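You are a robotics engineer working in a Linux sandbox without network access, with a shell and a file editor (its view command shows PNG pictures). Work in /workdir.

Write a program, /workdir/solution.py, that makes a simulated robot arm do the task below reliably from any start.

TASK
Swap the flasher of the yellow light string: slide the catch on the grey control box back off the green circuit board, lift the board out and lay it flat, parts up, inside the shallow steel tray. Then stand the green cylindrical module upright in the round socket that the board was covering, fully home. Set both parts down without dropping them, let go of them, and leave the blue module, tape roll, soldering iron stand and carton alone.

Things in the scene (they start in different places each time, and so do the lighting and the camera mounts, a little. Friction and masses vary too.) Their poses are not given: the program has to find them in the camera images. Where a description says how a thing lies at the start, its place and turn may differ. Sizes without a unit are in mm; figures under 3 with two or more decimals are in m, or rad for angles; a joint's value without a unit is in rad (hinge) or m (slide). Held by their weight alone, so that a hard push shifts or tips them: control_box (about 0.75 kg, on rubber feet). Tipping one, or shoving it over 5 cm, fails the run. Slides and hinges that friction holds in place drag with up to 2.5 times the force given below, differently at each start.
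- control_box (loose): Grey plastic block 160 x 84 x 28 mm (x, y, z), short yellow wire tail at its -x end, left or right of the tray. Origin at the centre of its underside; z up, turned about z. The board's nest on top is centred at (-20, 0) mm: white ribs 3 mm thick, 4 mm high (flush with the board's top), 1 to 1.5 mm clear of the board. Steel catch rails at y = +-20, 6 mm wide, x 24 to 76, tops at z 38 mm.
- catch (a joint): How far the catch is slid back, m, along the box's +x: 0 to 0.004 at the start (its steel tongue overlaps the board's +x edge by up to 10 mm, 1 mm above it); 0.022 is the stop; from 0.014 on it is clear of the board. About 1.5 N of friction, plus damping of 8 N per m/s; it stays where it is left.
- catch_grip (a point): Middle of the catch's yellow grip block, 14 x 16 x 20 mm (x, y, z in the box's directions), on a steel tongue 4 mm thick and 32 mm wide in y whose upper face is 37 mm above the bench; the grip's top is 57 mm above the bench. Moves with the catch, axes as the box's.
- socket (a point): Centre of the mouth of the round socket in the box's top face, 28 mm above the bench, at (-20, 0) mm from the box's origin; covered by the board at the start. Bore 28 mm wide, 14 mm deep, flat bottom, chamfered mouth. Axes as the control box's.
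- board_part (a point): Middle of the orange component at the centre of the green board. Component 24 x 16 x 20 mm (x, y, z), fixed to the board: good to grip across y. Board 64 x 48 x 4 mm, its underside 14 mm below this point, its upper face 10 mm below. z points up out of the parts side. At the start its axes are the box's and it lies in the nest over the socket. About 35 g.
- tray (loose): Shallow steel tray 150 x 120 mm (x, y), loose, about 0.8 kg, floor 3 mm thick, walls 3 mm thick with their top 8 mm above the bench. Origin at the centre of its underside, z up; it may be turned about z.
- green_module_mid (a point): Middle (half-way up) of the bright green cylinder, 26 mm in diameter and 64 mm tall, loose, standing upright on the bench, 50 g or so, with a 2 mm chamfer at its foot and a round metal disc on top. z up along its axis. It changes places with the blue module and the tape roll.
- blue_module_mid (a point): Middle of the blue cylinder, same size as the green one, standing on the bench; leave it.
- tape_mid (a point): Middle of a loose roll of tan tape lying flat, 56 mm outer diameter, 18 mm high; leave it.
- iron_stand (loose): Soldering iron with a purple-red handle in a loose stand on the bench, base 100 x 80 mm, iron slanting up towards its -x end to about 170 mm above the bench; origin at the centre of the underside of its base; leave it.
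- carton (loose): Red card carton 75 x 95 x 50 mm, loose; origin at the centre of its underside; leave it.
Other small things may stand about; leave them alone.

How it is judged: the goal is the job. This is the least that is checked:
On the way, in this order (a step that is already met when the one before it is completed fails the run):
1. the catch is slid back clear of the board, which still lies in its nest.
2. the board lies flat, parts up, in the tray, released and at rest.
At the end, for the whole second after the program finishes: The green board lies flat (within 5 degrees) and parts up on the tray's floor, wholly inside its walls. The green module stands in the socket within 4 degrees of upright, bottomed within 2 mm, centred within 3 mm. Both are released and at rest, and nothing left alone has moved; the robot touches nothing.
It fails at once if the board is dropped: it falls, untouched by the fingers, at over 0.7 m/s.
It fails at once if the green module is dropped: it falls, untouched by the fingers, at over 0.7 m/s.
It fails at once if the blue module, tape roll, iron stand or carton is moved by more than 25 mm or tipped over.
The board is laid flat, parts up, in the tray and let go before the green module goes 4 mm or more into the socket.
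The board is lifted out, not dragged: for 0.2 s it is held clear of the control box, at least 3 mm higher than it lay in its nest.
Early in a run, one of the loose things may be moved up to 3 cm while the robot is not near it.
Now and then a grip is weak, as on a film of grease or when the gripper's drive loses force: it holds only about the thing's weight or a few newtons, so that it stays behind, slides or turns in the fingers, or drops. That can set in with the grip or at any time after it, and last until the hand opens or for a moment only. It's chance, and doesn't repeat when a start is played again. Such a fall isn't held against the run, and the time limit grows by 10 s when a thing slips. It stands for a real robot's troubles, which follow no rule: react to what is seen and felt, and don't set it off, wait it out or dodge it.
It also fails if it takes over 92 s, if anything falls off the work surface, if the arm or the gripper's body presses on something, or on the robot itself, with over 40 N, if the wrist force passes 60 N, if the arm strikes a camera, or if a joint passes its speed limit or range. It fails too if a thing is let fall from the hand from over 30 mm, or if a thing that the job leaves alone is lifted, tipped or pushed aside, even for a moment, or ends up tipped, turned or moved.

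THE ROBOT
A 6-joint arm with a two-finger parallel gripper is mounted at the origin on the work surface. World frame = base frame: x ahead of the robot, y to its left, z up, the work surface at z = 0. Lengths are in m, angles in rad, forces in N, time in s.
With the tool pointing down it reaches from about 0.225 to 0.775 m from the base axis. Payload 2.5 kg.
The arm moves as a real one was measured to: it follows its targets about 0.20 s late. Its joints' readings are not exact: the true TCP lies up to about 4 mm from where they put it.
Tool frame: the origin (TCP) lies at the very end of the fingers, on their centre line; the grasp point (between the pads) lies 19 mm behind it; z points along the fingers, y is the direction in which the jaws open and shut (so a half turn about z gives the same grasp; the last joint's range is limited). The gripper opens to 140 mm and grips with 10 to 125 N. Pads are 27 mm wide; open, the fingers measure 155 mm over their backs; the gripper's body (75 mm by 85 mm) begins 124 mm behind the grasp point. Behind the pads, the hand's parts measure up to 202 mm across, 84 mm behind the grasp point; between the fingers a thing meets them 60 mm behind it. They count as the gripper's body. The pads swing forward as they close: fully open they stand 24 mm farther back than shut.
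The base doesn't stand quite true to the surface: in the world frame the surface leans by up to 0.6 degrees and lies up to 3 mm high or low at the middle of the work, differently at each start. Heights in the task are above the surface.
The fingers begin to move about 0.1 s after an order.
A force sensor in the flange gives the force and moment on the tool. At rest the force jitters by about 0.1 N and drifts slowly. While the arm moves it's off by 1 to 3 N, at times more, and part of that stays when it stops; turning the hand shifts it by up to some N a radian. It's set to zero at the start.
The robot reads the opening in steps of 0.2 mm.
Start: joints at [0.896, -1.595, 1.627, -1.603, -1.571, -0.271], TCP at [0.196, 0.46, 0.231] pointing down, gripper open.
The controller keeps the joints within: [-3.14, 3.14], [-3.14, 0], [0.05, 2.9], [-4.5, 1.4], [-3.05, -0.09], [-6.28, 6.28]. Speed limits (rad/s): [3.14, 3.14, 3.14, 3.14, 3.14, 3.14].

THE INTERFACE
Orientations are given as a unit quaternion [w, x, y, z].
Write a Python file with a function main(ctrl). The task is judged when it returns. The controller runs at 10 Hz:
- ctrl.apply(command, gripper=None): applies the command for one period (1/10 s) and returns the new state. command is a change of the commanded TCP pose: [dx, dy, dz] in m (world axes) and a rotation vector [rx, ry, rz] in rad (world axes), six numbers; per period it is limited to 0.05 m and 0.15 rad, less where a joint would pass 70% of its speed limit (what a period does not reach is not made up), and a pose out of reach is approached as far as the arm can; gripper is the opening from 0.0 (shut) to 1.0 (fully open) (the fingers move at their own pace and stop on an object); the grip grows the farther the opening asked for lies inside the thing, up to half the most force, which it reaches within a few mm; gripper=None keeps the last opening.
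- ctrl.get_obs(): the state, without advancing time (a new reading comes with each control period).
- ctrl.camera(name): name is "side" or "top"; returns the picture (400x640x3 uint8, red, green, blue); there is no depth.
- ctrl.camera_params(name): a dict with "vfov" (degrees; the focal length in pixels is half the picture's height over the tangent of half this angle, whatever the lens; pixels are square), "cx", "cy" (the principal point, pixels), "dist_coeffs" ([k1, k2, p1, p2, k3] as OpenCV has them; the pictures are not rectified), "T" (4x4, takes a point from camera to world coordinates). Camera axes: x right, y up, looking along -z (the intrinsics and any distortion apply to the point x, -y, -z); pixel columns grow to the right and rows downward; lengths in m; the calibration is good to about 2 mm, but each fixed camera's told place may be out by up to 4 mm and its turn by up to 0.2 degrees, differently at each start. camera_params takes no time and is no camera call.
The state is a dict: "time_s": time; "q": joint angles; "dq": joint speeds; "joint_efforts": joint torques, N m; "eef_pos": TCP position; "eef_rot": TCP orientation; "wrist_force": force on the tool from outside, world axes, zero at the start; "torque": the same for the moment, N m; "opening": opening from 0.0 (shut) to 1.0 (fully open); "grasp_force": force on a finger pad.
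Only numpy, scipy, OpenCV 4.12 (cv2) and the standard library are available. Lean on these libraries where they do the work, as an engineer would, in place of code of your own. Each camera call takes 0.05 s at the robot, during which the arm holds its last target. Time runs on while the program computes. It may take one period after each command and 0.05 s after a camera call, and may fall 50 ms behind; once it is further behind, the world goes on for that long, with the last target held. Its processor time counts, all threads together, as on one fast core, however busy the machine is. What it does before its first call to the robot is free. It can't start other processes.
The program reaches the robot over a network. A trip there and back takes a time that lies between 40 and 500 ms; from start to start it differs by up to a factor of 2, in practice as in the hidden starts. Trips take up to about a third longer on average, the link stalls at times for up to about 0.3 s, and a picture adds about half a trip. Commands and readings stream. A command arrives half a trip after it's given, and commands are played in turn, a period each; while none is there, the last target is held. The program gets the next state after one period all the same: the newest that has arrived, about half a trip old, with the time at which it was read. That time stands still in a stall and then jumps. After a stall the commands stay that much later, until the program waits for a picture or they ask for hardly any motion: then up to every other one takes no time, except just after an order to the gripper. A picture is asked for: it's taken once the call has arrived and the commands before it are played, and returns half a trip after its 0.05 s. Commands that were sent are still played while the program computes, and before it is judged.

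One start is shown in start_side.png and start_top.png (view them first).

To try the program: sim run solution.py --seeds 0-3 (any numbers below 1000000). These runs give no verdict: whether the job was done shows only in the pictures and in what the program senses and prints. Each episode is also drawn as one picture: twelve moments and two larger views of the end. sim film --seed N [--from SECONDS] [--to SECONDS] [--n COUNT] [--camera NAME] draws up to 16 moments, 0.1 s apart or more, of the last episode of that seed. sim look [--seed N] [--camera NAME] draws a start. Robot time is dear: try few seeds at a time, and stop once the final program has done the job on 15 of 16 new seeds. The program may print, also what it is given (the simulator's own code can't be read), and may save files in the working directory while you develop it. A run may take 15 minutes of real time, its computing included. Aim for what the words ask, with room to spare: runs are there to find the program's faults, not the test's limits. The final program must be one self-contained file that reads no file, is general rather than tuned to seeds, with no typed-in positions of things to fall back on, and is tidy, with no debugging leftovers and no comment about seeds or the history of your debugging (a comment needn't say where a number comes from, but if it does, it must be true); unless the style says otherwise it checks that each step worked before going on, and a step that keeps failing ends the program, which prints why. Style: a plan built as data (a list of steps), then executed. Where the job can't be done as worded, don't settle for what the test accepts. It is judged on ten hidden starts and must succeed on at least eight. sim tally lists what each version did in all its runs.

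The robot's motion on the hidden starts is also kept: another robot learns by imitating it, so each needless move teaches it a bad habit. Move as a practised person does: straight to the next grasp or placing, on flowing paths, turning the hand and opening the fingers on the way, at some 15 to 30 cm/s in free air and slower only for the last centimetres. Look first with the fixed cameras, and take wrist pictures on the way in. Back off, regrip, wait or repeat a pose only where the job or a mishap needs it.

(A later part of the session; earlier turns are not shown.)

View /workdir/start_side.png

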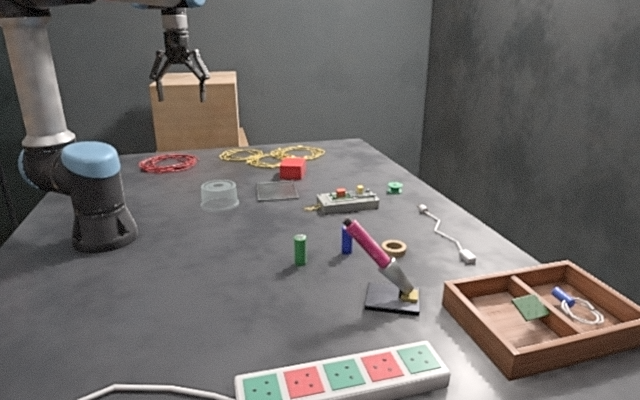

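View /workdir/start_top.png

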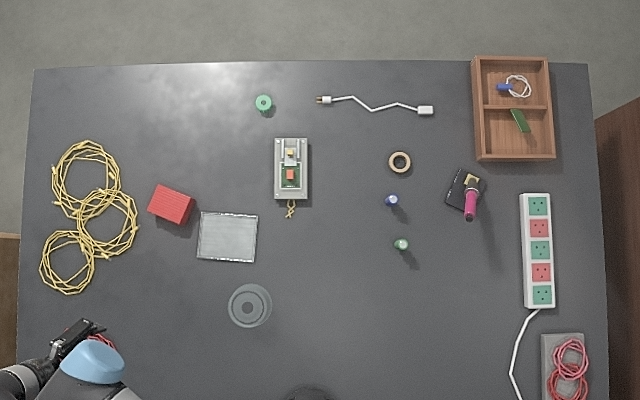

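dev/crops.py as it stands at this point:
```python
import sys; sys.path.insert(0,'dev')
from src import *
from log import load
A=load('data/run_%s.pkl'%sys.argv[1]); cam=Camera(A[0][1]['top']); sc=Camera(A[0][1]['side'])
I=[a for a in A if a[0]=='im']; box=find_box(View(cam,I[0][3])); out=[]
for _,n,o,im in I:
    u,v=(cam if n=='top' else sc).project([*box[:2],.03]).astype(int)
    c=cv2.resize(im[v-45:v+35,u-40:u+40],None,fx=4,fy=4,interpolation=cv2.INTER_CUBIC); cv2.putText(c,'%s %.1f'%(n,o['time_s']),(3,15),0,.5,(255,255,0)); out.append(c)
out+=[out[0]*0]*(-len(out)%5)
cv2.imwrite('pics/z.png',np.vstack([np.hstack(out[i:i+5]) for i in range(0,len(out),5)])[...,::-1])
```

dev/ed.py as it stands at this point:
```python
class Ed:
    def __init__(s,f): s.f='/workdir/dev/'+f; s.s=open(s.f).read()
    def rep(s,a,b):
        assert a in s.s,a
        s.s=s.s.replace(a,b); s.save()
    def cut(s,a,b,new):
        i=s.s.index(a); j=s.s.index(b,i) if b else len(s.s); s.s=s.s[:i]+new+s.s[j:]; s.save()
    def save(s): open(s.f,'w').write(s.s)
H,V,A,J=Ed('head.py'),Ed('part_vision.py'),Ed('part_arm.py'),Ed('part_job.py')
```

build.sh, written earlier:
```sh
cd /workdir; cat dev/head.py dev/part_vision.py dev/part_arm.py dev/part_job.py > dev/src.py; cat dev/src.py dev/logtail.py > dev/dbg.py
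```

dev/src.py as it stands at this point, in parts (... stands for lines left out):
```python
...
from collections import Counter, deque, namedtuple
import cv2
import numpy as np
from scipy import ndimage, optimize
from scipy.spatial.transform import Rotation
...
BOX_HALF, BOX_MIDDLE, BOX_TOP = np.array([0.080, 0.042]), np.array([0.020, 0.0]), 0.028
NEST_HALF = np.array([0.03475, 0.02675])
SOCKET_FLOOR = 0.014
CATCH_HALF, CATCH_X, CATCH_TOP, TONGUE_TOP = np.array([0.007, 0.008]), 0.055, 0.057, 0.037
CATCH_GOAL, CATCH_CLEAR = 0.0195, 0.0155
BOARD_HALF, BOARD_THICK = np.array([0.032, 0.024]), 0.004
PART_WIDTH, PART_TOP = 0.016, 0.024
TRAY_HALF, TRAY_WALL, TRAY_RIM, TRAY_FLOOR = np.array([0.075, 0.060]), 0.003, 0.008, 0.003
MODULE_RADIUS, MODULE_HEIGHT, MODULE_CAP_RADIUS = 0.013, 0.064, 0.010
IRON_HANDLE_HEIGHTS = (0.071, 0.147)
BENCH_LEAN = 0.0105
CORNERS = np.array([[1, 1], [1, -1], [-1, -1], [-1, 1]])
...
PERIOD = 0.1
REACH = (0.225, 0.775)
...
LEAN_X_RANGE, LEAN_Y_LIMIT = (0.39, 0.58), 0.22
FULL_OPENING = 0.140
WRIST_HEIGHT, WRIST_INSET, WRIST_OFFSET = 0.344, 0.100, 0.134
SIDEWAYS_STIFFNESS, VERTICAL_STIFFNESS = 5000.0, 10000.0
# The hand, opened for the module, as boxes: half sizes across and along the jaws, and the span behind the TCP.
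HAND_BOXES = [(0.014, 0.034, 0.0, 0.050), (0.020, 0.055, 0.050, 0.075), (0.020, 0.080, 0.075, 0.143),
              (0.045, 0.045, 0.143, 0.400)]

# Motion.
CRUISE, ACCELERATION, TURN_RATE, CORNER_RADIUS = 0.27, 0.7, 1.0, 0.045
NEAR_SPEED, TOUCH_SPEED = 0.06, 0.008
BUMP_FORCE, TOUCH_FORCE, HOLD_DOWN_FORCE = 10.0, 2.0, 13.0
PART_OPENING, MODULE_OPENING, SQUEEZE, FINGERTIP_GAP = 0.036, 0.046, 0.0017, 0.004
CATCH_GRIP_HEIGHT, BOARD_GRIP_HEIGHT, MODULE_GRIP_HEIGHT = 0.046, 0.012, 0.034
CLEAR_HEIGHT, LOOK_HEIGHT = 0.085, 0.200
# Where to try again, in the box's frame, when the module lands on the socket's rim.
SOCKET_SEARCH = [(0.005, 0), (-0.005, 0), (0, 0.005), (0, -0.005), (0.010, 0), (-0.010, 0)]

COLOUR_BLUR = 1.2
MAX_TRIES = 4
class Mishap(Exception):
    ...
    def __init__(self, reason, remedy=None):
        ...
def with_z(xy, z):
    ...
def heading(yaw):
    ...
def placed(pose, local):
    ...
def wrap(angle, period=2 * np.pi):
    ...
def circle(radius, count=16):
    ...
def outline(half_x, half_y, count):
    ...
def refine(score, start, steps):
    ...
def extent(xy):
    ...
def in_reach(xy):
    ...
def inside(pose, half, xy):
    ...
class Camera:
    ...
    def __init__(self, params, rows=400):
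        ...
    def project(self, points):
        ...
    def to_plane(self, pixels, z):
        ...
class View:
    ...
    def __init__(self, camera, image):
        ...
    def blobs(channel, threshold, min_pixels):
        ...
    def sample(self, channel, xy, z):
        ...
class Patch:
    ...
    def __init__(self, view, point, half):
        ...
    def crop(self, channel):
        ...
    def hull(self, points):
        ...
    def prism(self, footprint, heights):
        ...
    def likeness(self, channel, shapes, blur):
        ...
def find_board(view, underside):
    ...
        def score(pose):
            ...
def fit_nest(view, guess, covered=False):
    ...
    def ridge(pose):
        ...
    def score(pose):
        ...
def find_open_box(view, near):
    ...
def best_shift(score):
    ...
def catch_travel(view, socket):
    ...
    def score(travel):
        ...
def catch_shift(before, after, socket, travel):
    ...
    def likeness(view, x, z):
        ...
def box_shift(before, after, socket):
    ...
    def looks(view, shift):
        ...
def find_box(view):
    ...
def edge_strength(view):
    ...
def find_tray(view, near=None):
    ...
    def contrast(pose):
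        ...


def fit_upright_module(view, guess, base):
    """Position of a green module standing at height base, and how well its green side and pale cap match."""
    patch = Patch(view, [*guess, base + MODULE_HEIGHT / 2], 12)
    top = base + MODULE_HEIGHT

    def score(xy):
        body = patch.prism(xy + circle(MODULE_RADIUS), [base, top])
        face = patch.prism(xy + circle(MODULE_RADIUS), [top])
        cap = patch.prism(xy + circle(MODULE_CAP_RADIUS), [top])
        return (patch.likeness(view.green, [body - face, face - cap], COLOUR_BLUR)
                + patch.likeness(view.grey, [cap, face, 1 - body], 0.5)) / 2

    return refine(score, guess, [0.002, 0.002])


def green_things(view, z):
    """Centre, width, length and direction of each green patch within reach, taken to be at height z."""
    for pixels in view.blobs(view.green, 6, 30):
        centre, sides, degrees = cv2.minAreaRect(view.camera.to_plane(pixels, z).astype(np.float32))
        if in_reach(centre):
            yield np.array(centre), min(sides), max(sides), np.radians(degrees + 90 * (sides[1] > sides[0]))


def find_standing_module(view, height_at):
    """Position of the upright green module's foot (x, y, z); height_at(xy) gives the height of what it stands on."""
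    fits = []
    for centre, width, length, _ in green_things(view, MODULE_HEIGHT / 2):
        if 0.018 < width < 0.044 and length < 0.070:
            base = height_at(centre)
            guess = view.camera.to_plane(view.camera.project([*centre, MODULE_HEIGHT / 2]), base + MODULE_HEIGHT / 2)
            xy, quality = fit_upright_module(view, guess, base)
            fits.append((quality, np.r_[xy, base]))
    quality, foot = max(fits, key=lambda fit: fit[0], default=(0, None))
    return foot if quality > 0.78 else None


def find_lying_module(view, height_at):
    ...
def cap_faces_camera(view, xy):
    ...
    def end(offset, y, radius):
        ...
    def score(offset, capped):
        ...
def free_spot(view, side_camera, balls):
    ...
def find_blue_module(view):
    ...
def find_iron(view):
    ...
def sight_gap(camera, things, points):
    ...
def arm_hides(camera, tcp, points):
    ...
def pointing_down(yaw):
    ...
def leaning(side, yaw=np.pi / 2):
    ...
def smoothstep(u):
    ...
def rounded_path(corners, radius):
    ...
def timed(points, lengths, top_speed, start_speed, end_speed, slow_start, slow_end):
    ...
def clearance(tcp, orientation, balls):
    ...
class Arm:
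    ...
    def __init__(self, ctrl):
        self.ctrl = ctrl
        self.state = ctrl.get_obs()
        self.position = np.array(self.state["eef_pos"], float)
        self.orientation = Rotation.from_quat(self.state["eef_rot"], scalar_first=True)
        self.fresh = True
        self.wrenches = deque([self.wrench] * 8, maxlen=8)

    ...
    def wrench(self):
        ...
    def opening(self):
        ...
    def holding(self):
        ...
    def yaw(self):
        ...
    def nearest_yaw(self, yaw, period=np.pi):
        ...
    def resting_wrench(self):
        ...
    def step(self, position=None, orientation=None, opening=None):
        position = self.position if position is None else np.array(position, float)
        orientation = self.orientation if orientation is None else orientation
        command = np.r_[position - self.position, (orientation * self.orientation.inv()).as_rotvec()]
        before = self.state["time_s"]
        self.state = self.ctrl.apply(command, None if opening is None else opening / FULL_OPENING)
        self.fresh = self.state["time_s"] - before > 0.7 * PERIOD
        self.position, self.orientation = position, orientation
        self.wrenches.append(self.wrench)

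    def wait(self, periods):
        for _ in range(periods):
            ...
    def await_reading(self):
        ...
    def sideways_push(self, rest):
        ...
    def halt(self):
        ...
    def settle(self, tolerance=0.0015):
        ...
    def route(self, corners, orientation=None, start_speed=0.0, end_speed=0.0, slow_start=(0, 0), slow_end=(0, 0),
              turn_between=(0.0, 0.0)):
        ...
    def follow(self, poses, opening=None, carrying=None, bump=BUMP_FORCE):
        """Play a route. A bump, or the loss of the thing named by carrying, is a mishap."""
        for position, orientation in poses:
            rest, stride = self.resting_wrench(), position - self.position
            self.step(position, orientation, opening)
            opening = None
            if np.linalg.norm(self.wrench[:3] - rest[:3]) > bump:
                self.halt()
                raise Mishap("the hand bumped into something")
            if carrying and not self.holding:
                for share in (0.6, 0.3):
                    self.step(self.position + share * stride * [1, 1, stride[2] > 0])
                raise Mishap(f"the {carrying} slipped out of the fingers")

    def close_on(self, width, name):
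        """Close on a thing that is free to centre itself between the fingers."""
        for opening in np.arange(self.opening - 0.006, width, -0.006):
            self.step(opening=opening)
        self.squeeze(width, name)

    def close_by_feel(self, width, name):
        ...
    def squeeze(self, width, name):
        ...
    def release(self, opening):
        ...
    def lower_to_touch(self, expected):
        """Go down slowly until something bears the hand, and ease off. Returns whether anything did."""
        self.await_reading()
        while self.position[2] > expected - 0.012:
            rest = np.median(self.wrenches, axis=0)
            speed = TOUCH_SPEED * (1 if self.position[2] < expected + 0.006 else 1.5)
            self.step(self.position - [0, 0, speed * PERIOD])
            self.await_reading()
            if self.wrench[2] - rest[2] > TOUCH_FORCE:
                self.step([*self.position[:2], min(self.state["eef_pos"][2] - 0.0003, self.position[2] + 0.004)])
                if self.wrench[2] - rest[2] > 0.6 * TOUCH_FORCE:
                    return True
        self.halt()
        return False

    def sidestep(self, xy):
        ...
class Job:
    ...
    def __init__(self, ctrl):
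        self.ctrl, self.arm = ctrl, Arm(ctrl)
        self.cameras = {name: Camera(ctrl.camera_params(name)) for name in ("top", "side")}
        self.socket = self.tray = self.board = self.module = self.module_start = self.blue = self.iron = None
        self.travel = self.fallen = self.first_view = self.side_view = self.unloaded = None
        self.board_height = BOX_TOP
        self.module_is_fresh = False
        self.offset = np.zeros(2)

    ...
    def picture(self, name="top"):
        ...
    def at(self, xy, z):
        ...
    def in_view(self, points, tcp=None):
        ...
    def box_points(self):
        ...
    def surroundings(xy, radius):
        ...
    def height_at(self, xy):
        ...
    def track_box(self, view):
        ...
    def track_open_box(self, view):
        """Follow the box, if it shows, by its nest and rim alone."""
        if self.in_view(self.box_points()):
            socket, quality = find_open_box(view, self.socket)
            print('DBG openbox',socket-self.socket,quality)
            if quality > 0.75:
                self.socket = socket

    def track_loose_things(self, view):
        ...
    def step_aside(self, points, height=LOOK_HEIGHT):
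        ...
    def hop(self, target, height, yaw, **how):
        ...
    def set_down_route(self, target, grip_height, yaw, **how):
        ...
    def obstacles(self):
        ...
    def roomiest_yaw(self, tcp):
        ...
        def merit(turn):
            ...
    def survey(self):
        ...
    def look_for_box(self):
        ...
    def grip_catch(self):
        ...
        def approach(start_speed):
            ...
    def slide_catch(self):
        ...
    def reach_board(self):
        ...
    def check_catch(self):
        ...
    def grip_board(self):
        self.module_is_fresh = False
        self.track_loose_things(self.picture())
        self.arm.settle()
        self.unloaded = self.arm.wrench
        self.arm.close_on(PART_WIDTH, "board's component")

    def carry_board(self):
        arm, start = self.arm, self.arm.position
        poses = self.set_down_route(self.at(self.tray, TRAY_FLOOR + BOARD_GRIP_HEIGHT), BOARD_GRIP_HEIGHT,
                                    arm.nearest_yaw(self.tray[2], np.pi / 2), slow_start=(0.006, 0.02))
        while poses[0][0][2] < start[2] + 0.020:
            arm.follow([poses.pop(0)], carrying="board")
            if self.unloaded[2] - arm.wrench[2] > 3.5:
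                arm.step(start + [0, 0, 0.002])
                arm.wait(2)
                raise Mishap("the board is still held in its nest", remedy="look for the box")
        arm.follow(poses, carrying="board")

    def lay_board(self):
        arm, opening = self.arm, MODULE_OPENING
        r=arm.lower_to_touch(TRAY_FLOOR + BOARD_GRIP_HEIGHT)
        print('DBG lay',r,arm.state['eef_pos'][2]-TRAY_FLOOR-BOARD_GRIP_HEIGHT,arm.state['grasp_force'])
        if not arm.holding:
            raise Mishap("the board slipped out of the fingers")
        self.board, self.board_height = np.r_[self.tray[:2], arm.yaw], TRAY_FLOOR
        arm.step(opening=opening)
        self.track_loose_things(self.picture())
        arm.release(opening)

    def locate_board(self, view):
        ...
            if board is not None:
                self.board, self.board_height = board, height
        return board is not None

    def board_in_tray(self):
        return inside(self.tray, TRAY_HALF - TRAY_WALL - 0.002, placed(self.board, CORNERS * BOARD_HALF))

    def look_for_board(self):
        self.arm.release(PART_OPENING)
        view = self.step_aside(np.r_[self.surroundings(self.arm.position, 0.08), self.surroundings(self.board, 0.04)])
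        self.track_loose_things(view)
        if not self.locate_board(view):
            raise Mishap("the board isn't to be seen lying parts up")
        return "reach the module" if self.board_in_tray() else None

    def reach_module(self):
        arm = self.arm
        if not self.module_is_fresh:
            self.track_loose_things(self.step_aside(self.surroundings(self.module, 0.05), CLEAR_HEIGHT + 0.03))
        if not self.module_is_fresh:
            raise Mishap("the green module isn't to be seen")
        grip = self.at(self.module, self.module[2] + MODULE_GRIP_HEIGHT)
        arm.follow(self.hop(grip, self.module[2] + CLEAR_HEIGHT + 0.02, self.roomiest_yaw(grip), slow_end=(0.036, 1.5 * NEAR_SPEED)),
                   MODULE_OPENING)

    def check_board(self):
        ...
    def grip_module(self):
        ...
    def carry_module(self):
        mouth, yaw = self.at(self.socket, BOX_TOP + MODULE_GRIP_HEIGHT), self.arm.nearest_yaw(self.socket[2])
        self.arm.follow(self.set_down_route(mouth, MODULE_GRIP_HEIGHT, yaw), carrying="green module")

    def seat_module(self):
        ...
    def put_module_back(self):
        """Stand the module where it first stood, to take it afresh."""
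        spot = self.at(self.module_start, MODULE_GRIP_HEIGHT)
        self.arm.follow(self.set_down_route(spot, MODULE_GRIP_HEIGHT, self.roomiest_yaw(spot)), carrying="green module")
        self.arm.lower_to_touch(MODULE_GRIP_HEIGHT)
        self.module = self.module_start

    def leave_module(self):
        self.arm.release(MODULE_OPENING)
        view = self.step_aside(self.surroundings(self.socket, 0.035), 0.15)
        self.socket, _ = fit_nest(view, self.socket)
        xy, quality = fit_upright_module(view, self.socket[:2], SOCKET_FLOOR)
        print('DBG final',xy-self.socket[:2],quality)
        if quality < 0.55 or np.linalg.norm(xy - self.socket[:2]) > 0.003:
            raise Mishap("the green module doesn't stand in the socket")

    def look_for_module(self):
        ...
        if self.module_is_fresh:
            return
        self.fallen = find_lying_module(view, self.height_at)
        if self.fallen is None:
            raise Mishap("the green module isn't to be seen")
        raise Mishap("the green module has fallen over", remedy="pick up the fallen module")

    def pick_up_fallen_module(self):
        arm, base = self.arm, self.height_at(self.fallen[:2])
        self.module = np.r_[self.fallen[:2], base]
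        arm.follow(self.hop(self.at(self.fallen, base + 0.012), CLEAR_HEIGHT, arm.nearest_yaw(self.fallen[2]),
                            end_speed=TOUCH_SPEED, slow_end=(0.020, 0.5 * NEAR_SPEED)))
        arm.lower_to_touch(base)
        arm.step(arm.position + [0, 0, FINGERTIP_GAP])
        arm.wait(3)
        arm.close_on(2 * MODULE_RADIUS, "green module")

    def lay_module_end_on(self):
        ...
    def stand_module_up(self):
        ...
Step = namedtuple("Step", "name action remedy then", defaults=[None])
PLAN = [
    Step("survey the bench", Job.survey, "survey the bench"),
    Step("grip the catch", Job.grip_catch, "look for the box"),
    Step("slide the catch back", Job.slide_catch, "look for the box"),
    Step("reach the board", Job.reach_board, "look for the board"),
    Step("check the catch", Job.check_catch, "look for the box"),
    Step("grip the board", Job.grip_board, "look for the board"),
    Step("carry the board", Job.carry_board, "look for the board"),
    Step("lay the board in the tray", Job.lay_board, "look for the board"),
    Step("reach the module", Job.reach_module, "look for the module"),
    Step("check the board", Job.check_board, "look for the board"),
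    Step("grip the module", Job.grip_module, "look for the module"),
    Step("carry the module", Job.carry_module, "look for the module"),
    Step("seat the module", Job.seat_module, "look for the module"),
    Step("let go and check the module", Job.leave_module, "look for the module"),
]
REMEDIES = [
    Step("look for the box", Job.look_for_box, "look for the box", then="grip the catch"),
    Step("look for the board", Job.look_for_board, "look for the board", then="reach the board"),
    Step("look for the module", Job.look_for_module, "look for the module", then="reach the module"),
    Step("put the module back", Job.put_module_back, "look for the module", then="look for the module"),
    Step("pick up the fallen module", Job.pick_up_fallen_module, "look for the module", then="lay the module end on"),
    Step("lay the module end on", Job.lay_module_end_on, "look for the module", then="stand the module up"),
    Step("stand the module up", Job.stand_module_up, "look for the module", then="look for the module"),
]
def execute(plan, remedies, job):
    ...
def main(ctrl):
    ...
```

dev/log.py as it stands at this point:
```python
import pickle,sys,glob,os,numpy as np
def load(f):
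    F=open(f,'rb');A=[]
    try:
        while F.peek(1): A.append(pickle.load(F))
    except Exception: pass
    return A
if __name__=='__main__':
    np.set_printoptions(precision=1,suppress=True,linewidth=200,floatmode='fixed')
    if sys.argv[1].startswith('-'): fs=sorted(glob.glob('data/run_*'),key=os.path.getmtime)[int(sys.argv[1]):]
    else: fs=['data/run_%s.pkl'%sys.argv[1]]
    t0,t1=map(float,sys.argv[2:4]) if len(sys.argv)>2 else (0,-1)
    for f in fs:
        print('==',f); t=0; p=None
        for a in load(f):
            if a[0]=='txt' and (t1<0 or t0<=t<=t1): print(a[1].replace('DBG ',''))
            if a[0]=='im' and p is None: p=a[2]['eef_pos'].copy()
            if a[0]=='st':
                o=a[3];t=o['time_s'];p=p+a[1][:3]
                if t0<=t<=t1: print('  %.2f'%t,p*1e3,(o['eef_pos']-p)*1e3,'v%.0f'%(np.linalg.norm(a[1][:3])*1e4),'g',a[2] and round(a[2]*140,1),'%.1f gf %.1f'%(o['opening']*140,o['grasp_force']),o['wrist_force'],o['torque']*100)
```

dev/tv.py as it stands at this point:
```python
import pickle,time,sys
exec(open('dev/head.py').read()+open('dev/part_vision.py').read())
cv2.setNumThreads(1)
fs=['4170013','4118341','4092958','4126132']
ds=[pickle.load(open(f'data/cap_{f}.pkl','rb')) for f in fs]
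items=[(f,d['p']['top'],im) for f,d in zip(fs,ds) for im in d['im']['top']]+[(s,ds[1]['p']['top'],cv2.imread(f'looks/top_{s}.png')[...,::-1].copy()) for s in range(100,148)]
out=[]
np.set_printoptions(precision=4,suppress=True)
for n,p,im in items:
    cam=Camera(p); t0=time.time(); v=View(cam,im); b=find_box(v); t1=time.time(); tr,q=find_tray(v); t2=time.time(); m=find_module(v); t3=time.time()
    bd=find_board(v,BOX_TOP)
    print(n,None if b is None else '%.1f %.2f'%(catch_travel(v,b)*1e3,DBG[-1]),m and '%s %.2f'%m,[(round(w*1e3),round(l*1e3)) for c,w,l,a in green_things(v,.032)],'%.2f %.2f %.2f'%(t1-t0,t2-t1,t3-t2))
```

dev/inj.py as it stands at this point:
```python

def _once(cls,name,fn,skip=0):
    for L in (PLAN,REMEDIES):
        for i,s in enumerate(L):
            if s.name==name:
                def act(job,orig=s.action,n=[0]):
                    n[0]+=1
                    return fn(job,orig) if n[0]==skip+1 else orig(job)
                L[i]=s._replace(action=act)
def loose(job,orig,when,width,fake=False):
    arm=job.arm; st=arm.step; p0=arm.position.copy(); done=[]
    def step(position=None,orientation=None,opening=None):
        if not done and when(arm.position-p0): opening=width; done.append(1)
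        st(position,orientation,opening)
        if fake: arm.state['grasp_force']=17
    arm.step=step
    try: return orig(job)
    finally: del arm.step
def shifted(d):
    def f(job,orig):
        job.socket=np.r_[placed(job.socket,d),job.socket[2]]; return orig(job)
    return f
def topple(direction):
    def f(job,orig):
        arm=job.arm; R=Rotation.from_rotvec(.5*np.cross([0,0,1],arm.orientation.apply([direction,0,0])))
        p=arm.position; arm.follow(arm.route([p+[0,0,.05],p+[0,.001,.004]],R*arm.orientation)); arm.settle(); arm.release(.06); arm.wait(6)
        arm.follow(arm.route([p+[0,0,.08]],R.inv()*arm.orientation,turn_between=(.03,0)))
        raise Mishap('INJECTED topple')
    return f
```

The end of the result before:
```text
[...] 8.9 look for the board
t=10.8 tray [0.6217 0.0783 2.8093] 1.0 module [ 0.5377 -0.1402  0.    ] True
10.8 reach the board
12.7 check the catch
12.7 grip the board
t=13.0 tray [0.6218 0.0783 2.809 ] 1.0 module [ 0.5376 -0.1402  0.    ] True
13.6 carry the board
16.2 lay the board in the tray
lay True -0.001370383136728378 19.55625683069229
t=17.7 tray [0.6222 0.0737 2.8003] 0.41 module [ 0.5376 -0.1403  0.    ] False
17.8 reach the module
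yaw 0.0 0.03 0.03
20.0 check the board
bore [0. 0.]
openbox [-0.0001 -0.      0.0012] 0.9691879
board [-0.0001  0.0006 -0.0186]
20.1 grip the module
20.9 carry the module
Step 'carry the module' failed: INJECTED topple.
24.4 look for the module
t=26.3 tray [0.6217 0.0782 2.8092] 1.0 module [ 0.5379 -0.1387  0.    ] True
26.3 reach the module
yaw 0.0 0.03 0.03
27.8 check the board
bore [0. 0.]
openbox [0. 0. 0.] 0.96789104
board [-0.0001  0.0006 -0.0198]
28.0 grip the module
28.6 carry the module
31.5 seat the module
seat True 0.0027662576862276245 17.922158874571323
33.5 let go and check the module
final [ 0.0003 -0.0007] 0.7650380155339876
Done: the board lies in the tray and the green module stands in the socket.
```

```bash
cd /workdir; python3 dev/log.py 4457182 22.3 27.8 | cut -c1-130; python3 dev/log.py 3934438 7.7 9.2| cut -c1-130; python3 dev/crops.py 4457182; cp data/run_4457182.pkl data/inj_10.pkl
```

View /workdir/pics/z.png

```text
== data/run_4457182.pkl
  22.32 [644.3 -61.6  40.0] [-0.0 -0.1  0.2] v0 g 30.0 36.0 gf 0.0 [2.8 1.8 0.1] [-4.7  5.7 -0.3]
  22.43 [644.3 -61.6  40.0] [-0.0 -0.0  0.1] v0 g 24.0 30.2 gf 0.0 [2.8 2.0 0.1] [-5.6  5.8 -0.2]
  22.52 [644.3 -61.6  40.0] [-0.0 -0.0  0.0] v0 g 18.0 24.3 gf 0.0 [2.6 2.0 0.2] [-5.7  4.9 -0.9]
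  22.62 [644.3 -61.6  40.0] [-0.0 -0.0  0.0] v0 g 14.3 18.3 gf 0.0 [2.7 2.1 0.3] [-5.5  5.6 -0.7]
  22.72 [644.3 -61.6  40.0] [ 0.1 -0.0  0.1] v0 g 14.3 14.9 gf 17.8 [2.6 2.2 1.2] [-3.1  7.4 -1.4]
22.7 carry the board
  22.82 [644.3 -61.6  41.0] [ 0.1 -0.0 -0.9] v10 g None 14.9 gf 18.4 [2.7 1.9 1.1] [-3.1  4.2 -1.3]
  22.92 [644.3 -61.6  43.0] [-0.0 -0.0 -2.8] v20 g None 14.9 gf 18.3 [ 2.5  1.9 -0.2] [-4.9  6.3 -1.0]
  23.02 [644.3 -61.6  45.0] [-0.1  0.0 -3.8] v20 g None 14.9 gf 18.3 [ 2.7  1.9 -0.2] [-5.0  3.4 -2.2]
  23.12 [644.3 -61.6  47.8] [-0.1 -0.0 -5.2] v28 g None 14.9 gf 18.3 [ 2.6  1.9 -0.0] [-5.5  3.6 -1.1]
  23.22 [644.3 -61.6  56.6] [ -0.0   0.0 -12.2] v88 g None 14.9 gf 18.3 [ 2.7  1.8 -0.7] [-5.1  4.4 -0.9]
  23.32 [644.2 -61.4  71.7] [ -0.1  -0.1 -23.4] v150 g None 14.9 gf 18.3 [ 2.4  1.6 -0.9] [-4.8  2.9 -1.5]
  23.43 [642.7 -57.3  83.8] [  1.4  -4.3 -27.7] v129 g None 14.9 gf 18.3 [ 2.8  1.8 -1.4] [-6.3  2.8  0.3]
  23.52 [639.0 -47.2  92.1] [  5.0 -13.4 -24.7] v136 g None 14.9 gf 18.3 [ 2.6  2.0 -0.4] [-11.2   1.3  -0.7]
  23.62 [632.5 -29.6  96.5] [ 10.1 -27.1 -18.0] v193 g None 14.9 gf 18.3 [2.9 1.2 0.1] [-15.1  -0.1  -0.7]
  23.72 [623.6  -5.5  97.0] [ 16.1 -43.0 -10.2] v256 g None 14.9 gf 18.3 [ 3.2  1.6 -0.4] [-14.0  -1.0  -0.3]
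  23.82 [614.3  19.6  97.0] [ 19.5 -51.8  -4.1] v268 g None 14.9 gf 18.3 [ 2.8  1.1 -0.5] [-15.1   0.0   0.1]
  23.93 [605.0  44.7  97.0] [ 21.3 -56.2  -1.5] v268 g None 14.9 gf 18.3 [ 3.2  2.0 -0.3] [-10.3   2.3   0.0]
  24.02 [595.7  69.9  97.0] [ 22.1 -57.9  -0.5] v268 g None 14.9 gf 18.3 [ 3.1  1.8 -0.6] [-6.2  2.5 -0.7]
  24.12 [586.5  95.0  97.0] [ 22.4 -58.5  -0.1] v268 g None 14.9 gf 18.3 [ 3.0  1.9 -0.2] [-4.2  4.9  0.9]
  24.23 [577.2 120.1  97.0] [ 22.5 -58.7   0.0] v268 g None 14.9 gf 18.3 [2.6 2.3 0.0] [-5.2  4.7 -1.0]
  24.32 [567.9 145.2  97.0] [ 23.4 -60.9   0.0] v268 g None 15.5 gf 9.8 [4.1 1.0 0.3] [-4.4  5.1 -0.5]
  24.42 [558.6 170.4  97.0] [ 23.4 -60.9   0.0] v268 g None 15.7 gf 5.7 [ 3.0  1.6 -0.0] [-4.2  5.2 -2.4]
  24.52 [549.4 195.4  97.0] [ 22.6 -58.8   0.0] v267 g None 15.7 gf 5.6 [3.3 0.9 0.1] [-3.6  7.1 -1.2]
  24.62 [541.7 216.2  94.9] [ 21.1 -54.5   2.2] v223 g None 15.7 gf 5.6 [4.0 2.2 0.5] [-2.6  4.9 -2.4]
  24.72 [536.6 229.9  87.9] [ 17.9 -46.1   8.7] v162 g None 15.7 gf 5.6 [3.7 1.8 0.2] [ 1.3  7.3 -1.5]
  24.82 [533.7 238.0  76.6] [ 12.4 -31.5  17.6] v142 g None 15.7 gf 5.6 [3.2 1.6 0.1] [ 6.7  9.1 -0.9]
  24.93 [532.6 240.9  59.7] [  7.6 -18.9  28.6] v172 g None 15.7 gf 5.6 [3.6 2.5 0.5] [ 7.8 11.3 -1.2]
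  25.02 [532.6 240.9  43.1] [ 4.1 -9.5 35.9] v165 g None 15.7 gf 5.6 [2.8 2.4 0.5] [ 5.5 11.1 -3.3]
  25.12 [532.6 240.9  33.5] [ 1.8 -3.5 30.6] v96 g None 15.7 gf 5.6 [ 3.6  2.5 -0.7] [ 3.2  8.8 -3.1]
  25.23 [532.6 240.9  29.8] [ 0.7 -1.3 20.2] v37 g None 15.7 gf 5.6 [ 3.3  2.0 -0.3] [-1.4  7.2 -1.5]
  25.32 [532.6 240.9  26.8] [ 0.2 -0.5 12.7] v30 g None 15.7 gf 5.6 [ 3.4  1.5 -0.6] [-3.8  7.3 -2.5]
  25.43 [532.6 240.9  23.8] [-0.0 -0.2  9.1] v30 g None 15.7 gf 5.6 [ 3.6  1.9 -0.2] [-2.7  6.7 -3.2]
  25.51 [532.6 240.9  21.4] [ 0.0 -0.1  7.9] v24 g None 15.7 gf 5.6 [3.1 1.6 0.1] [-4.8  5.8 -3.8]
25.5 lay the board in the tray
  25.62 [532.6 240.9  20.2] [-0.0 -0.0  5.1] v12 g None 15.7 gf 5.6 [ 3.6  1.7 -0.3] [-4.5  7.3 -2.7]
  25.72 [532.6 240.9  19.4] [-0.0 -0.1  3.5] v8 g None 15.7 gf 5.6 [ 3.0  1.6 -0.3] [-4.1  6.1 -3.2]
  25.82 [532.6 240.9  18.6] [-0.0 -0.0  2.5] v8 g None 15.7 gf 5.6 [ 3.4  1.6 -0.3] [-4.1  6.7 -2.2]
  25.92 [532.6 240.9  17.8] [-0.0 -0.0  2.2] v8 g None 15.7 gf 5.6 [3.1 1.8 0.1] [-3.9  7.1 -4.3]
  26.02 [532.6 240.9  17.0] [-0.0 -0.0  2.0] v8 g None 15.7 gf 5.6 [3.5 1.8 0.2] [-4.5  7.7 -3.3]
  26.12 [532.6 240.9  16.2] [ 0.0 -0.0  1.9] v8 g None 15.7 gf 5.6 [ 3.5  1.7 -0.2] [-4.0  5.6 -2.8]
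  26.23 [532.6 240.9  15.4] [-0.0 -0.0  1.9] v8 g None 15.7 gf 5.6 [ 3.5  1.8 -0.4] [-5.4  6.7 -3.3]
  26.27 [532.6 240.9  14.6] [-0.0 -0.0  2.3] v8 g None 15.7 gf 5.6 [ 3.4  1.6 -0.1] [-4.1  6.8 -3.1]
  26.42 [532.6 240.9  14.6] [ 0.0 -0.0  1.2] v0 g None 15.7 gf 5.7 [3.5 1.6 0.8] [-5.9  8.4 -2.4]
  26.52 [532.6 240.9  13.8] [ 0.0 -0.0  1.4] v8 g None 15.7 gf 5.6 [3.5 1.6 0.8] [-4.0  8.1 -2.4]
  26.62 [532.6 240.9  13.0] [ 0.0 -0.0  1.8] v8 g None 15.7 gf 5.6 [3.5 1.5 0.6] [-6.0  8.4 -2.9]
  26.72 [532.6 240.9  12.2] [ 0.0 -0.0  2.2] v8 g None 15.7 gf 5.6 [3.5 1.6 0.7] [-5.7  8.6 -3.2]
  26.82 [532.6 240.9  11.4] [ 0.0 -0.0  2.4] v8 g None 15.7 gf 5.6 [3.3 1.8 0.8] [-6.6  7.7 -3.0]
  26.93 [532.6 240.9  10.6] [ 0.0 -0.0  2.4] v8 g None 15.7 gf 5.6 [3.2 1.6 0.7] [-6.1  7.1 -3.1]
  27.02 [532.6 240.9   9.8] [ 0.1 -0.0  2.6] v8 g None 15.7 gf 6.8 [2.4 1.4 2.6] [-8.9 18.4 -2.9]
  27.12 [532.6 240.9   9.0] [0.5 0.1 3.1] v8 g None 16.1 gf 7.9 [ 1.8  0.7 11.8] [-20.9  53.4  -3.4]
  27.23 [532.6 240.9  11.8] [1.0 0.1 0.1] v28 g None 16.1 gf 12.0 [ 1.1  0.1 20.7] [-49.3  90.4  -4.1]
lay True -0.003061278052662021 11.973016164265573
  27.32 [532.6 240.9  11.8] [1.5 0.1 0.0] v0 g 46.0 16.1 gf 14.7 [ 0.6 -0.7 26.0] [-69.7 115.3  -4.0]
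t=27.5 tray [0.5338 0.2366 1.0437] 0.5 module [ 0.6122 -0.2106  0.    ] True
  27.69 [532.6 240.9  11.8] [ 0.0 -0.0 -0.1] v0 g 46.0 46.0 gf 0.0 [3.5 1.7 0.3] [-5.0  7.5 -2.2]
27.7 reach the module
yaw 0.5235987755982988 0.017052106470880284 0.011985449916112986
  27.79 [532.6 240.9  15.1] [-0.0  0.0 -3.4] v33 g 46.0 46.0 gf 0.0 [ 3.5  1.9 -0.0] [-3.5  6.7 -3.0]
== data/run_3934438.pkl
  7.72 [426.9 271.8  40.0] [0.1 0.0 0.0] v0 g 18.0 25.1 gf 0.0 [-0.6 -3.8  0.2] [-9.9  0.9 -4.2]
  7.82 [426.9 271.8  40.0] [ 0.0  0.0 -0.0] v0 g 14.3 19.1 gf 0.0 [-0.7 -3.5  0.3] [-8.6 -0.8 -4.9]
  7.92 [426.9 271.8  40.0] [0.1 0.0 0.1] v0 g 14.3 15.1 gf 15.9 [-1.3 -4.2  6.3] [-10.0  22.7  -3.4]
7.9 carry the board
  8.02 [426.9 271.8  41.0] [ 0.1  0.1 -0.8] v10 g None 14.9 gf 19.0 [-1.0 -3.8  2.6] [-7.3  5.0 -3.3]
  8.12 [426.9 271.8  43.0] [ 0.1  0.0 -2.7] v20 g None 14.9 gf 18.8 [-1.0 -3.8 -0.1] [-8.9 -0.8 -4.7]
  8.22 [426.9 271.8  45.0] [-0.0  0.0 -4.1] v20 g None 15.7 gf 3.9 [-0.8 -4.1 -0.4] [-10.4   1.3  -4.8]
  8.31 [426.9 271.8  47.9] [-0.0  0.0 -5.8] v29 g None 15.9 gf 1.2 [-0.9 -4.5 -0.2] [-10.8   1.6  -4.8]
  8.42 [426.9 271.8  57.0] [ -0.0   0.0 -12.9] v91 g None 15.9 gf 1.1 [-0.9 -3.6 -0.3] [-8.0  1.9 -4.6]
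  8.52 [427.1 271.6  72.3] [ -0.2   0.1 -24.7] v152 g None 15.9 gf 1.0 [-0.9 -4.0 -0.5] [-9.1  1.0 -4.9]
  8.62 [430.5 268.3  84.2] [ -3.6   3.3 -29.4] v129 g None 15.9 gf 0.9 [-1.1 -3.6 -0.6] [-7.7  2.4 -4.1]
  8.71 [438.5 260.5  92.4] [-11.0  10.8 -27.5] v138 g None 14.3 gf 0.0 [-0.6 -3.9 -0.9] [-5.8  5.4 -3.6]
  8.82 [443.3 255.8  97.3] [-12.7  12.8 -20.0] v83 g None 14.3 gf 0.0 [-1.5 -3.4  0.2] [-3.1  7.8 -4.3]
  8.92 [445.7 253.5  99.7] [-10.1  10.3 -13.1] v42 g None 14.3 gf 0.0 [-0.9 -4.2  0.0] [-10.0   0.8  -4.3]
Step 'carry the board' failed: the board slipped out of the fingers.
8.9 look for the board
  9.02 [445.7 253.5  99.7] [-5.3  5.6 -6.6] v0 g 36.0 14.3 gf 0.0 [-0.9 -3.5  0.4] [-10.7  -0.4  -4.4]
  9.12 [445.7 253.5  99.7] [-2.2  2.4 -2.7] v0 g 36.0 20.3 gf 0.0 [-0.7 -4.2 -0.2] [-12.6  -2.1  -4.0]
```

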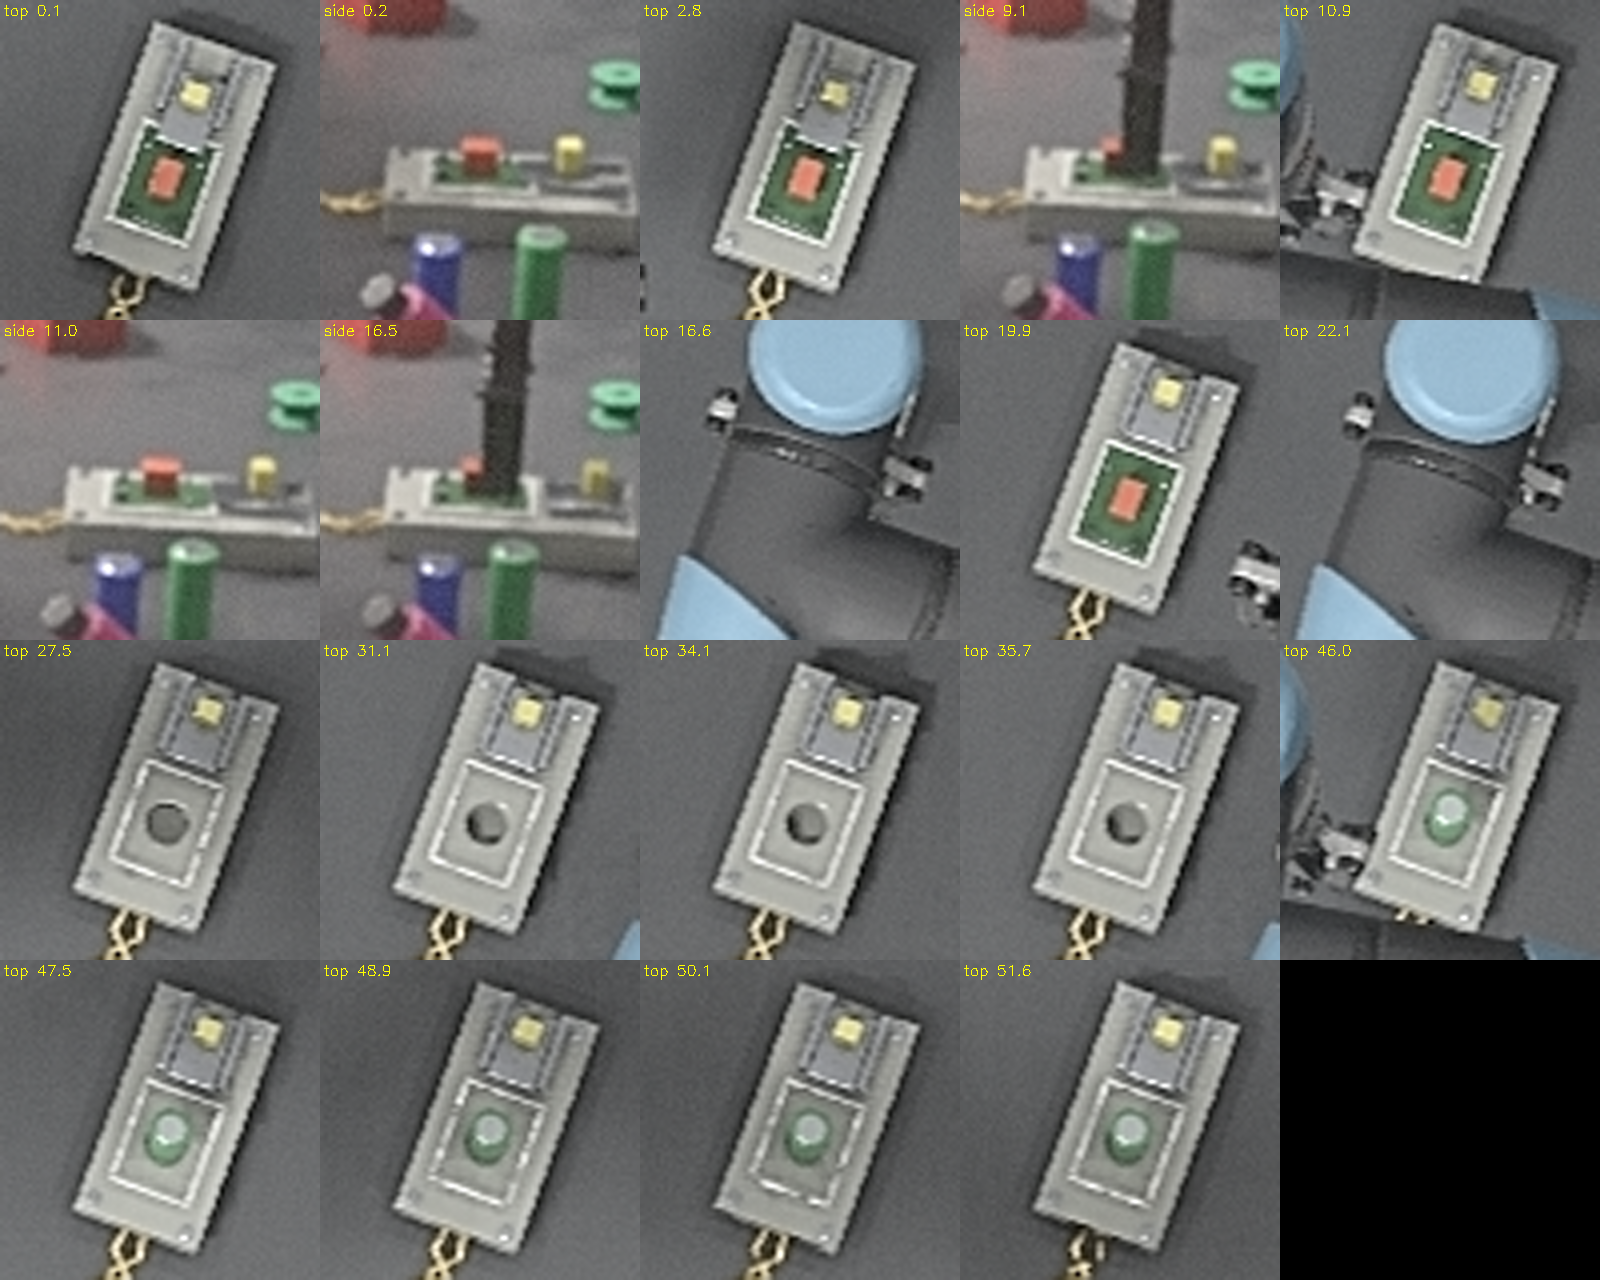

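```bash
cd /workdir/dev; python3 - <<'E'
from ed import *
V.cut("    def score(xy):\n        body","def green_things",'''    def likenesses(xy):
        body = patch.prism(xy + circle(MODULE_RADIUS), [base, top])
        face = patch.prism(xy + circle(MODULE_RADIUS), [top])
        cap = patch.prism(xy + circle(MODULE_CAP_RADIUS), [top])
        return (patch.likeness(view.green, [body - face, face - cap], COLOUR_BLUR),
                patch.likeness(view.grey, [cap, face, 1 - body], 0.5))

    xy, _ = refine(lambda p: sum(likenesses(p)), guess, [0.002, 0.002])
    return xy, likenesses(xy)[0]


''')
V.rep("and how well its green side and pale cap match.","by its green side and pale cap, and how well the green matches.")
V.rep("0.044 and length < 0.070","0.044 and length < 0.066")
V.rep("    return foot if quality > 0.78","    print('DBG standing',round(quality,2))\n    return foot if quality > 0.78")
A.rep("self.wrenches.append(self.wrench)\n","self.wrenches.append(self.wrench)\n        if self.holding:\n            self.last_held_at = np.array(self.state[\"eef_pos\"])\n")
A.rep("        self.fresh = True\n","        self.fresh = True\n        self.last_held_at = self.position\n")
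A.cut("                self.step([*self.position[:2], min(","        self.halt()\n        return False",'''                self.step([*self.position[:2], min(self.state["eef_pos"][2] - 0.0001, self.position[2] + 0.004)])
                if self.wrench[2] - rest[2] > 0.6 * TOUCH_FORCE:
                    self.wait(2)
                    return True
''')
A.rep("    def close_on(",'''    def lift_off(self, poses, name, regrip, unloaded):
        """Play a route that starts by lifting a thing straight up. If the grip goes slack that early, set the thing
        back and go on with the step regrip. unloaded is the wrench from before the grip."""
        start = self.position
        count = next(i for i, (position, _) in enumerate(poses) if position[2] > start[2] + 0.025)
        for position, orientation in poses[:count]:
            self.step(position, orientation)
            if unloaded[2] - self.wrench[2] > SNAG_FORCE:
                self.step(start + [0, 0, 0.002])
                self.wait(2)
                raise Snag(f"the {name} is held down")
            if self.state["grasp_force"] < SLACK_GRIP:
                self.follow(self.route([start], slow_end=(0.005, 0.02)), bump=np.inf)
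                self.wait(2)
                self.release(self.opening + 0.020)
                raise Mishap(f"the grip on the {name} went slack", remedy=regrip)
        self.follow(poses[count:], carrying=name)

    def close_on(''')
A.rep("def lift_off(self, poses, name, regrip, unloaded)","def lift_off(self, poses, name, if_slack, if_snagged=None)")
A.rep('''        """Play a route that starts by lifting a thing straight up. If the grip goes slack that early, set the thing
        back and go on with the step regrip. unloaded is the wrench from before the grip."""''','''        """Play a route that starts by lifting a thing straight up. If the grip goes slack or the thing snags
        that early, set it back; if_slack and if_snagged name the remedies."""''')
A.rep("if unloaded[2] -","if self.unloaded[2] -"); A.rep('raise Snag(f"the {name} is held down")','raise Mishap(f"something holds the {name} down", remedy=if_snagged)'); A.rep("remedy=regrip","remedy=if_slack")
A.rep('''between the fingers."""
''','''between the fingers."""
        self.unloaded = self.wrench
''')
A.rep("        self.last_held_at = self.position\n","        self.last_held_at, self.unloaded = self.position, self.wrench\n")
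H.rep("BUMP_FORCE, TOUCH_FORCE, HOLD_DOWN_FORCE = 10.0, 2.0, 13.0","BUMP_FORCE, TOUCH_FORCE, SNAG_FORCE, HOLD_DOWN_FORCE, SLACK_GRIP = 10.0, 2.0, 3.5, 13.0, 4.0")
J.rep("        self.unloaded = self.arm.wrench\n",""); J.rep(" = self.unloaded = None"," = None")
J.cut("    def carry_board","    def lay_board",'''    def carry_board(self):
        floor, yaw = self.at(self.tray, TRAY_FLOOR + BOARD_GRIP_HEIGHT), self.arm.nearest_yaw(self.tray[2], np.pi / 2)
        self.arm.lift_off(self.set_down_route(floor, BOARD_GRIP_HEIGHT, yaw, slow_start=(0.006, 0.02)), "board",
                          if_slack="grip the board", if_snagged="look for the box")

''')
J.rep('''        self.arm.follow(self.set_down_route(mouth, MODULE_GRIP_HEIGHT, yaw), carrying="green module")''','''        self.arm.lift_off(self.set_down_route(mouth, MODULE_GRIP_HEIGHT, yaw), "green module", if_slack="grip the module")''')
J.cut("    def look_for_board","    def reach_module",'''    def views_after_loss(self, last_seen):
        """Views of ever more of the bench round where a thing was last held, and of where it was last seen."""
        for radius in (0.06, 0.16):
            points = [self.surroundings(self.arm.last_held_at, r) for r in (radius / 2, radius)]
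            view = self.step_aside(np.concatenate(points + [self.surroundings(last_seen, 0.04)]))
            self.track_loose_things(view)
            yield view

    def look_for_board(self):
        self.arm.release(PART_OPENING)
        if not any(self.locate_board(view) for view in self.views_after_loss(self.board)):
            raise Mishap("the board isn't to be seen lying parts up")
        return "reach the module" if self.board_in_tray() else None

''')
J.cut("    def leave_module","    def pick_up_fallen",'''    def module_in_socket(self, view):
        self.track_open_box(view)
        xy, quality = fit_upright_module(view, self.socket[:2], SOCKET_FLOOR)
        print('DBG final',xy-self.socket[:2],quality)
        return quality > 0.7 and np.linalg.norm(xy - self.socket[:2]) < 0.003

    def leave_module(self):
        self.arm.release(MODULE_OPENING)
        if not self.module_in_socket(self.step_aside(self.surroundings(self.socket, 0.035), 0.15)):
            raise Mishap("the green module doesn't stand in the socket")

    def look_for_module(self):
        self.arm.release(MODULE_OPENING)
        self.module_is_fresh = False
        for view in self.views_after_loss(self.module):
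            if self.module_in_socket(view):
                return "let go and check the module"
            if self.module_is_fresh:
                return None
            self.fallen = find_lying_module(view, self.height_at)
            if self.fallen is not None:
                raise Mishap("the green module has fallen over", remedy="pick up the fallen module")
        raise Mishap("the green module isn't to be seen")

''')
J.rep("        if self.in_view(self.box_points()):\n            socket, q","        if self.in_view(self.surroundings(self.socket, 0.035)):\n            socket, q")
E
cd ..; sh dev/build.sh; cat > dev/t8.py <<'E'
import sys,glob; sys.path.insert(0,'dev')
from src import *
import src; Q=[]; src.print=lambda *a:Q.append(a[1]) if 'standing' in a[0] else 0
from log import load
for f in sorted(glob.glob('data/run_*')):
    A=load(f); cam=Camera(A[0][1]['top']); I=[a for a in A if a[0]=='im' and a[1]=='top']
    box=find_box(View(cam,I[0][3])); v=View(cam,I[-1][3]); s,q=find_open_box(v,box); xy,q2=fit_upright_module(v,s[:2],.014)
    m=find_standing_module(v,lambda p:.028); print(f,round(float(q),2),np.round((xy-s[:2])*1e3,1),round(q2,2),Q[-1],[(round(w*1e3),round(l*1e3)) for c,w,l,a in green_things(v,.032)])
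Q.clear()
for s in range(100,148): find_standing_module(View(cam,cv2.imread(f'looks/top_{s}.png')[...,::-1].copy()),lambda p:0)
print(np.sort(Q))
E
python3 dev/t8.py
python3 - <<'E'
s=open('/workdir/dev/inj.py').read()
s=s[:s.index('def topple')]+'''def topple(direction,yaw=np.pi/2):
    def f(job,orig):
        arm=job.arm; p=arm.position; q=np.r_[job.socket[:2]*.0+[.45,-.1],.036]
        arm.follow(job.hop(q+[0,0,.03],.12,arm.nearest_yaw(yaw))); R=Rotation.from_rotvec(1.0*np.cross([0,0,1],arm.orientation.apply([direction,0,0])))
        arm.follow(arm.route([q+[0,0,.07],q+[0,.001,-.002]],R*arm.orientation)); arm.settle(); arm.release(.06); arm.wait(6)
        arm.follow(arm.route([q+[0,0,.1]],R.inv()*arm.orientation,turn_between=(.03,0)))
        raise Mishap('INJECTED topple')
    return f
'''
open('/workdir/dev/inj.py','w').write(s)
E
(cat dev/src.py dev/inj.py; echo "_once(Job,'carry the module',topple(1,1.0))"; cat dev/logtail.py) > dev/inj2.py
sim run dev/inj2.py --seeds 4-4; python3 dev/log.py -1 | grep -v ^feel | tail -42
```

```text
data/run_3934438.pkl 0.96 [ 0.5 -0.6] 0.94 0.94 [(55, 71), (33, 44), (51, 58), (53, 56)]
data/run_4092958.pkl 0.84 [-14.3  -2.4] 0.67 0 [(38, 76), (53, 69), (50, 59), (50, 56)]
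data/run_4095891.pkl 0.8 [-11.9  -0.2] 0.28 0 [(52, 62), (38, 75), (50, 59), (52, 58)]
data/run_4109007.pkl 0.99 [ 0.1 -0.7] 0.93 0.93 [(49, 64), (35, 41), (50, 58), (52, 55)]
data/run_4118341.pkl 0.87 [ 0.7 -0.3] 0.95 0.94 [(55, 69), (40, 43), (50, 61), (57, 62)]
data/run_4126132.pkl 0.94 [-0.2 -0.3] 0.94 0.94 [(51, 66), (35, 48), (50, 58), (54, 58)]
data/run_4170013.pkl 0.94 [-0.7 -0.4] 0.94 0.94 [(55, 70), (36, 36), (49, 58), (53, 57)]
data/run_4180206.pkl 0.78 [0.4 0.5] 0.97 0.96 [(53, 67), (34, 40), (50, 58), (50, 58)]
data/run_4369308.pkl 0.93 [ 0.5 -0.2] 0.94 0.94 [(36, 39), (50, 59), (52, 56)]
data/run_4457182.pkl 0.97 [ 0.3 -0.1] 0.96 0.96 [(34, 40), (51, 65), (50, 59), (53, 56)]
data/run_4473475.pkl 0.81 [ 0.2 -0.1] 0.93 0.93 [(48, 62), (31, 33), (52, 58), (52, 58)]
[0.85 0.9  0.92 0.92 0.92 0.92 0.93 0.93 0.93 0.93 0.94 0.94 0.94 0.94
 0.94 0.94 0.94 0.95 0.95 0.95 0.95 0.95 0.95 0.95 0.95 0.95 0.95 0.96
 0.96 0.96 0.96 0.96 0.96 0.96 0.96 0.96 0.96 0.96 0.96 0.97 0.97 0.97
 0.97 0.97 0.97 0.97 0.97 0.97]
seed 4: ran (60.33 s, 0.29 s of it while the program computed)
  peaks (forces smoothed over 0.04 s; joint_speed as a share of its limit): {'wrist_N': 46.27, 'joint_speed': 0.35}
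  printed:
    /workdir/data/run_4095891.pkl
    Step 'carry the module' failed: INJECTED topple.
    Step 'look for the module' failed: the green module has fallen over.
    Done: the board lies in the tray and the green module stands in the socket.
seed 4 drawn, picture: /workdir/pics/film_22_4.png
1 run
13.5 reach the module
yaw 0.0 0.03 0.03
17.0 check the board
bore [0. 0.]
openbox [-0.0005 -0.0005 -0.0069] 0.91041964
board [ 0.0006 -0.002  -0.0003]
17.2 grip the module
17.9 carry the module
Step 'carry the module' failed: INJECTED topple.
25.9 look for the module
standing 0
t=27.6 tray [0.4916 0.34   2.4281] 1.0 module None False
bore [0. 0.]
openbox [ 0.     -0.      0.0027] 0.8983735
final [ 0.0006 -0.0003] 0.3689212266453959
Step 'look for the module' failed: the green module has fallen over.
27.6 pick up the fallen module
31.7 lay the module end on
spot [ 0.4  -0.03] [0.1551]
35.3 stand the module up
cap 0.9643952734243698 0.9487702377813685
46.9 look for the module
standing 0.93
t=48.6 tray [0.4916 0.3399 2.4301] 1.0 module [ 0.3962 -0.0252  0.    ] True
bore [0. 0.]
openbox [-0.0002  0.      0.0009] 0.9389625
final [0.0014 0.0012] 0.3963293160921202
48.6 reach the module
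yaw 0.0 0.03 0.03
51.5 check the board
bore [0.002 0.   ]
openbox [ 0.0003 -0.0001 -0.0007] 0.9056489
board [ 0.0021 -0.0006 -0.0274]
51.6 grip the module
52.3 carry the module
54.5 seat the module
seat True 1.331862422961072e-05 18.808272164314985
57.1 let go and check the module
bore [-0.018  0.   ]
openbox [-0.0004  0.0001  0.0018] 0.9462422
final [ 0.0009 -0.0003] 0.965418115564293
Done: the board lies in the tray and the green module stands in the socket.
```

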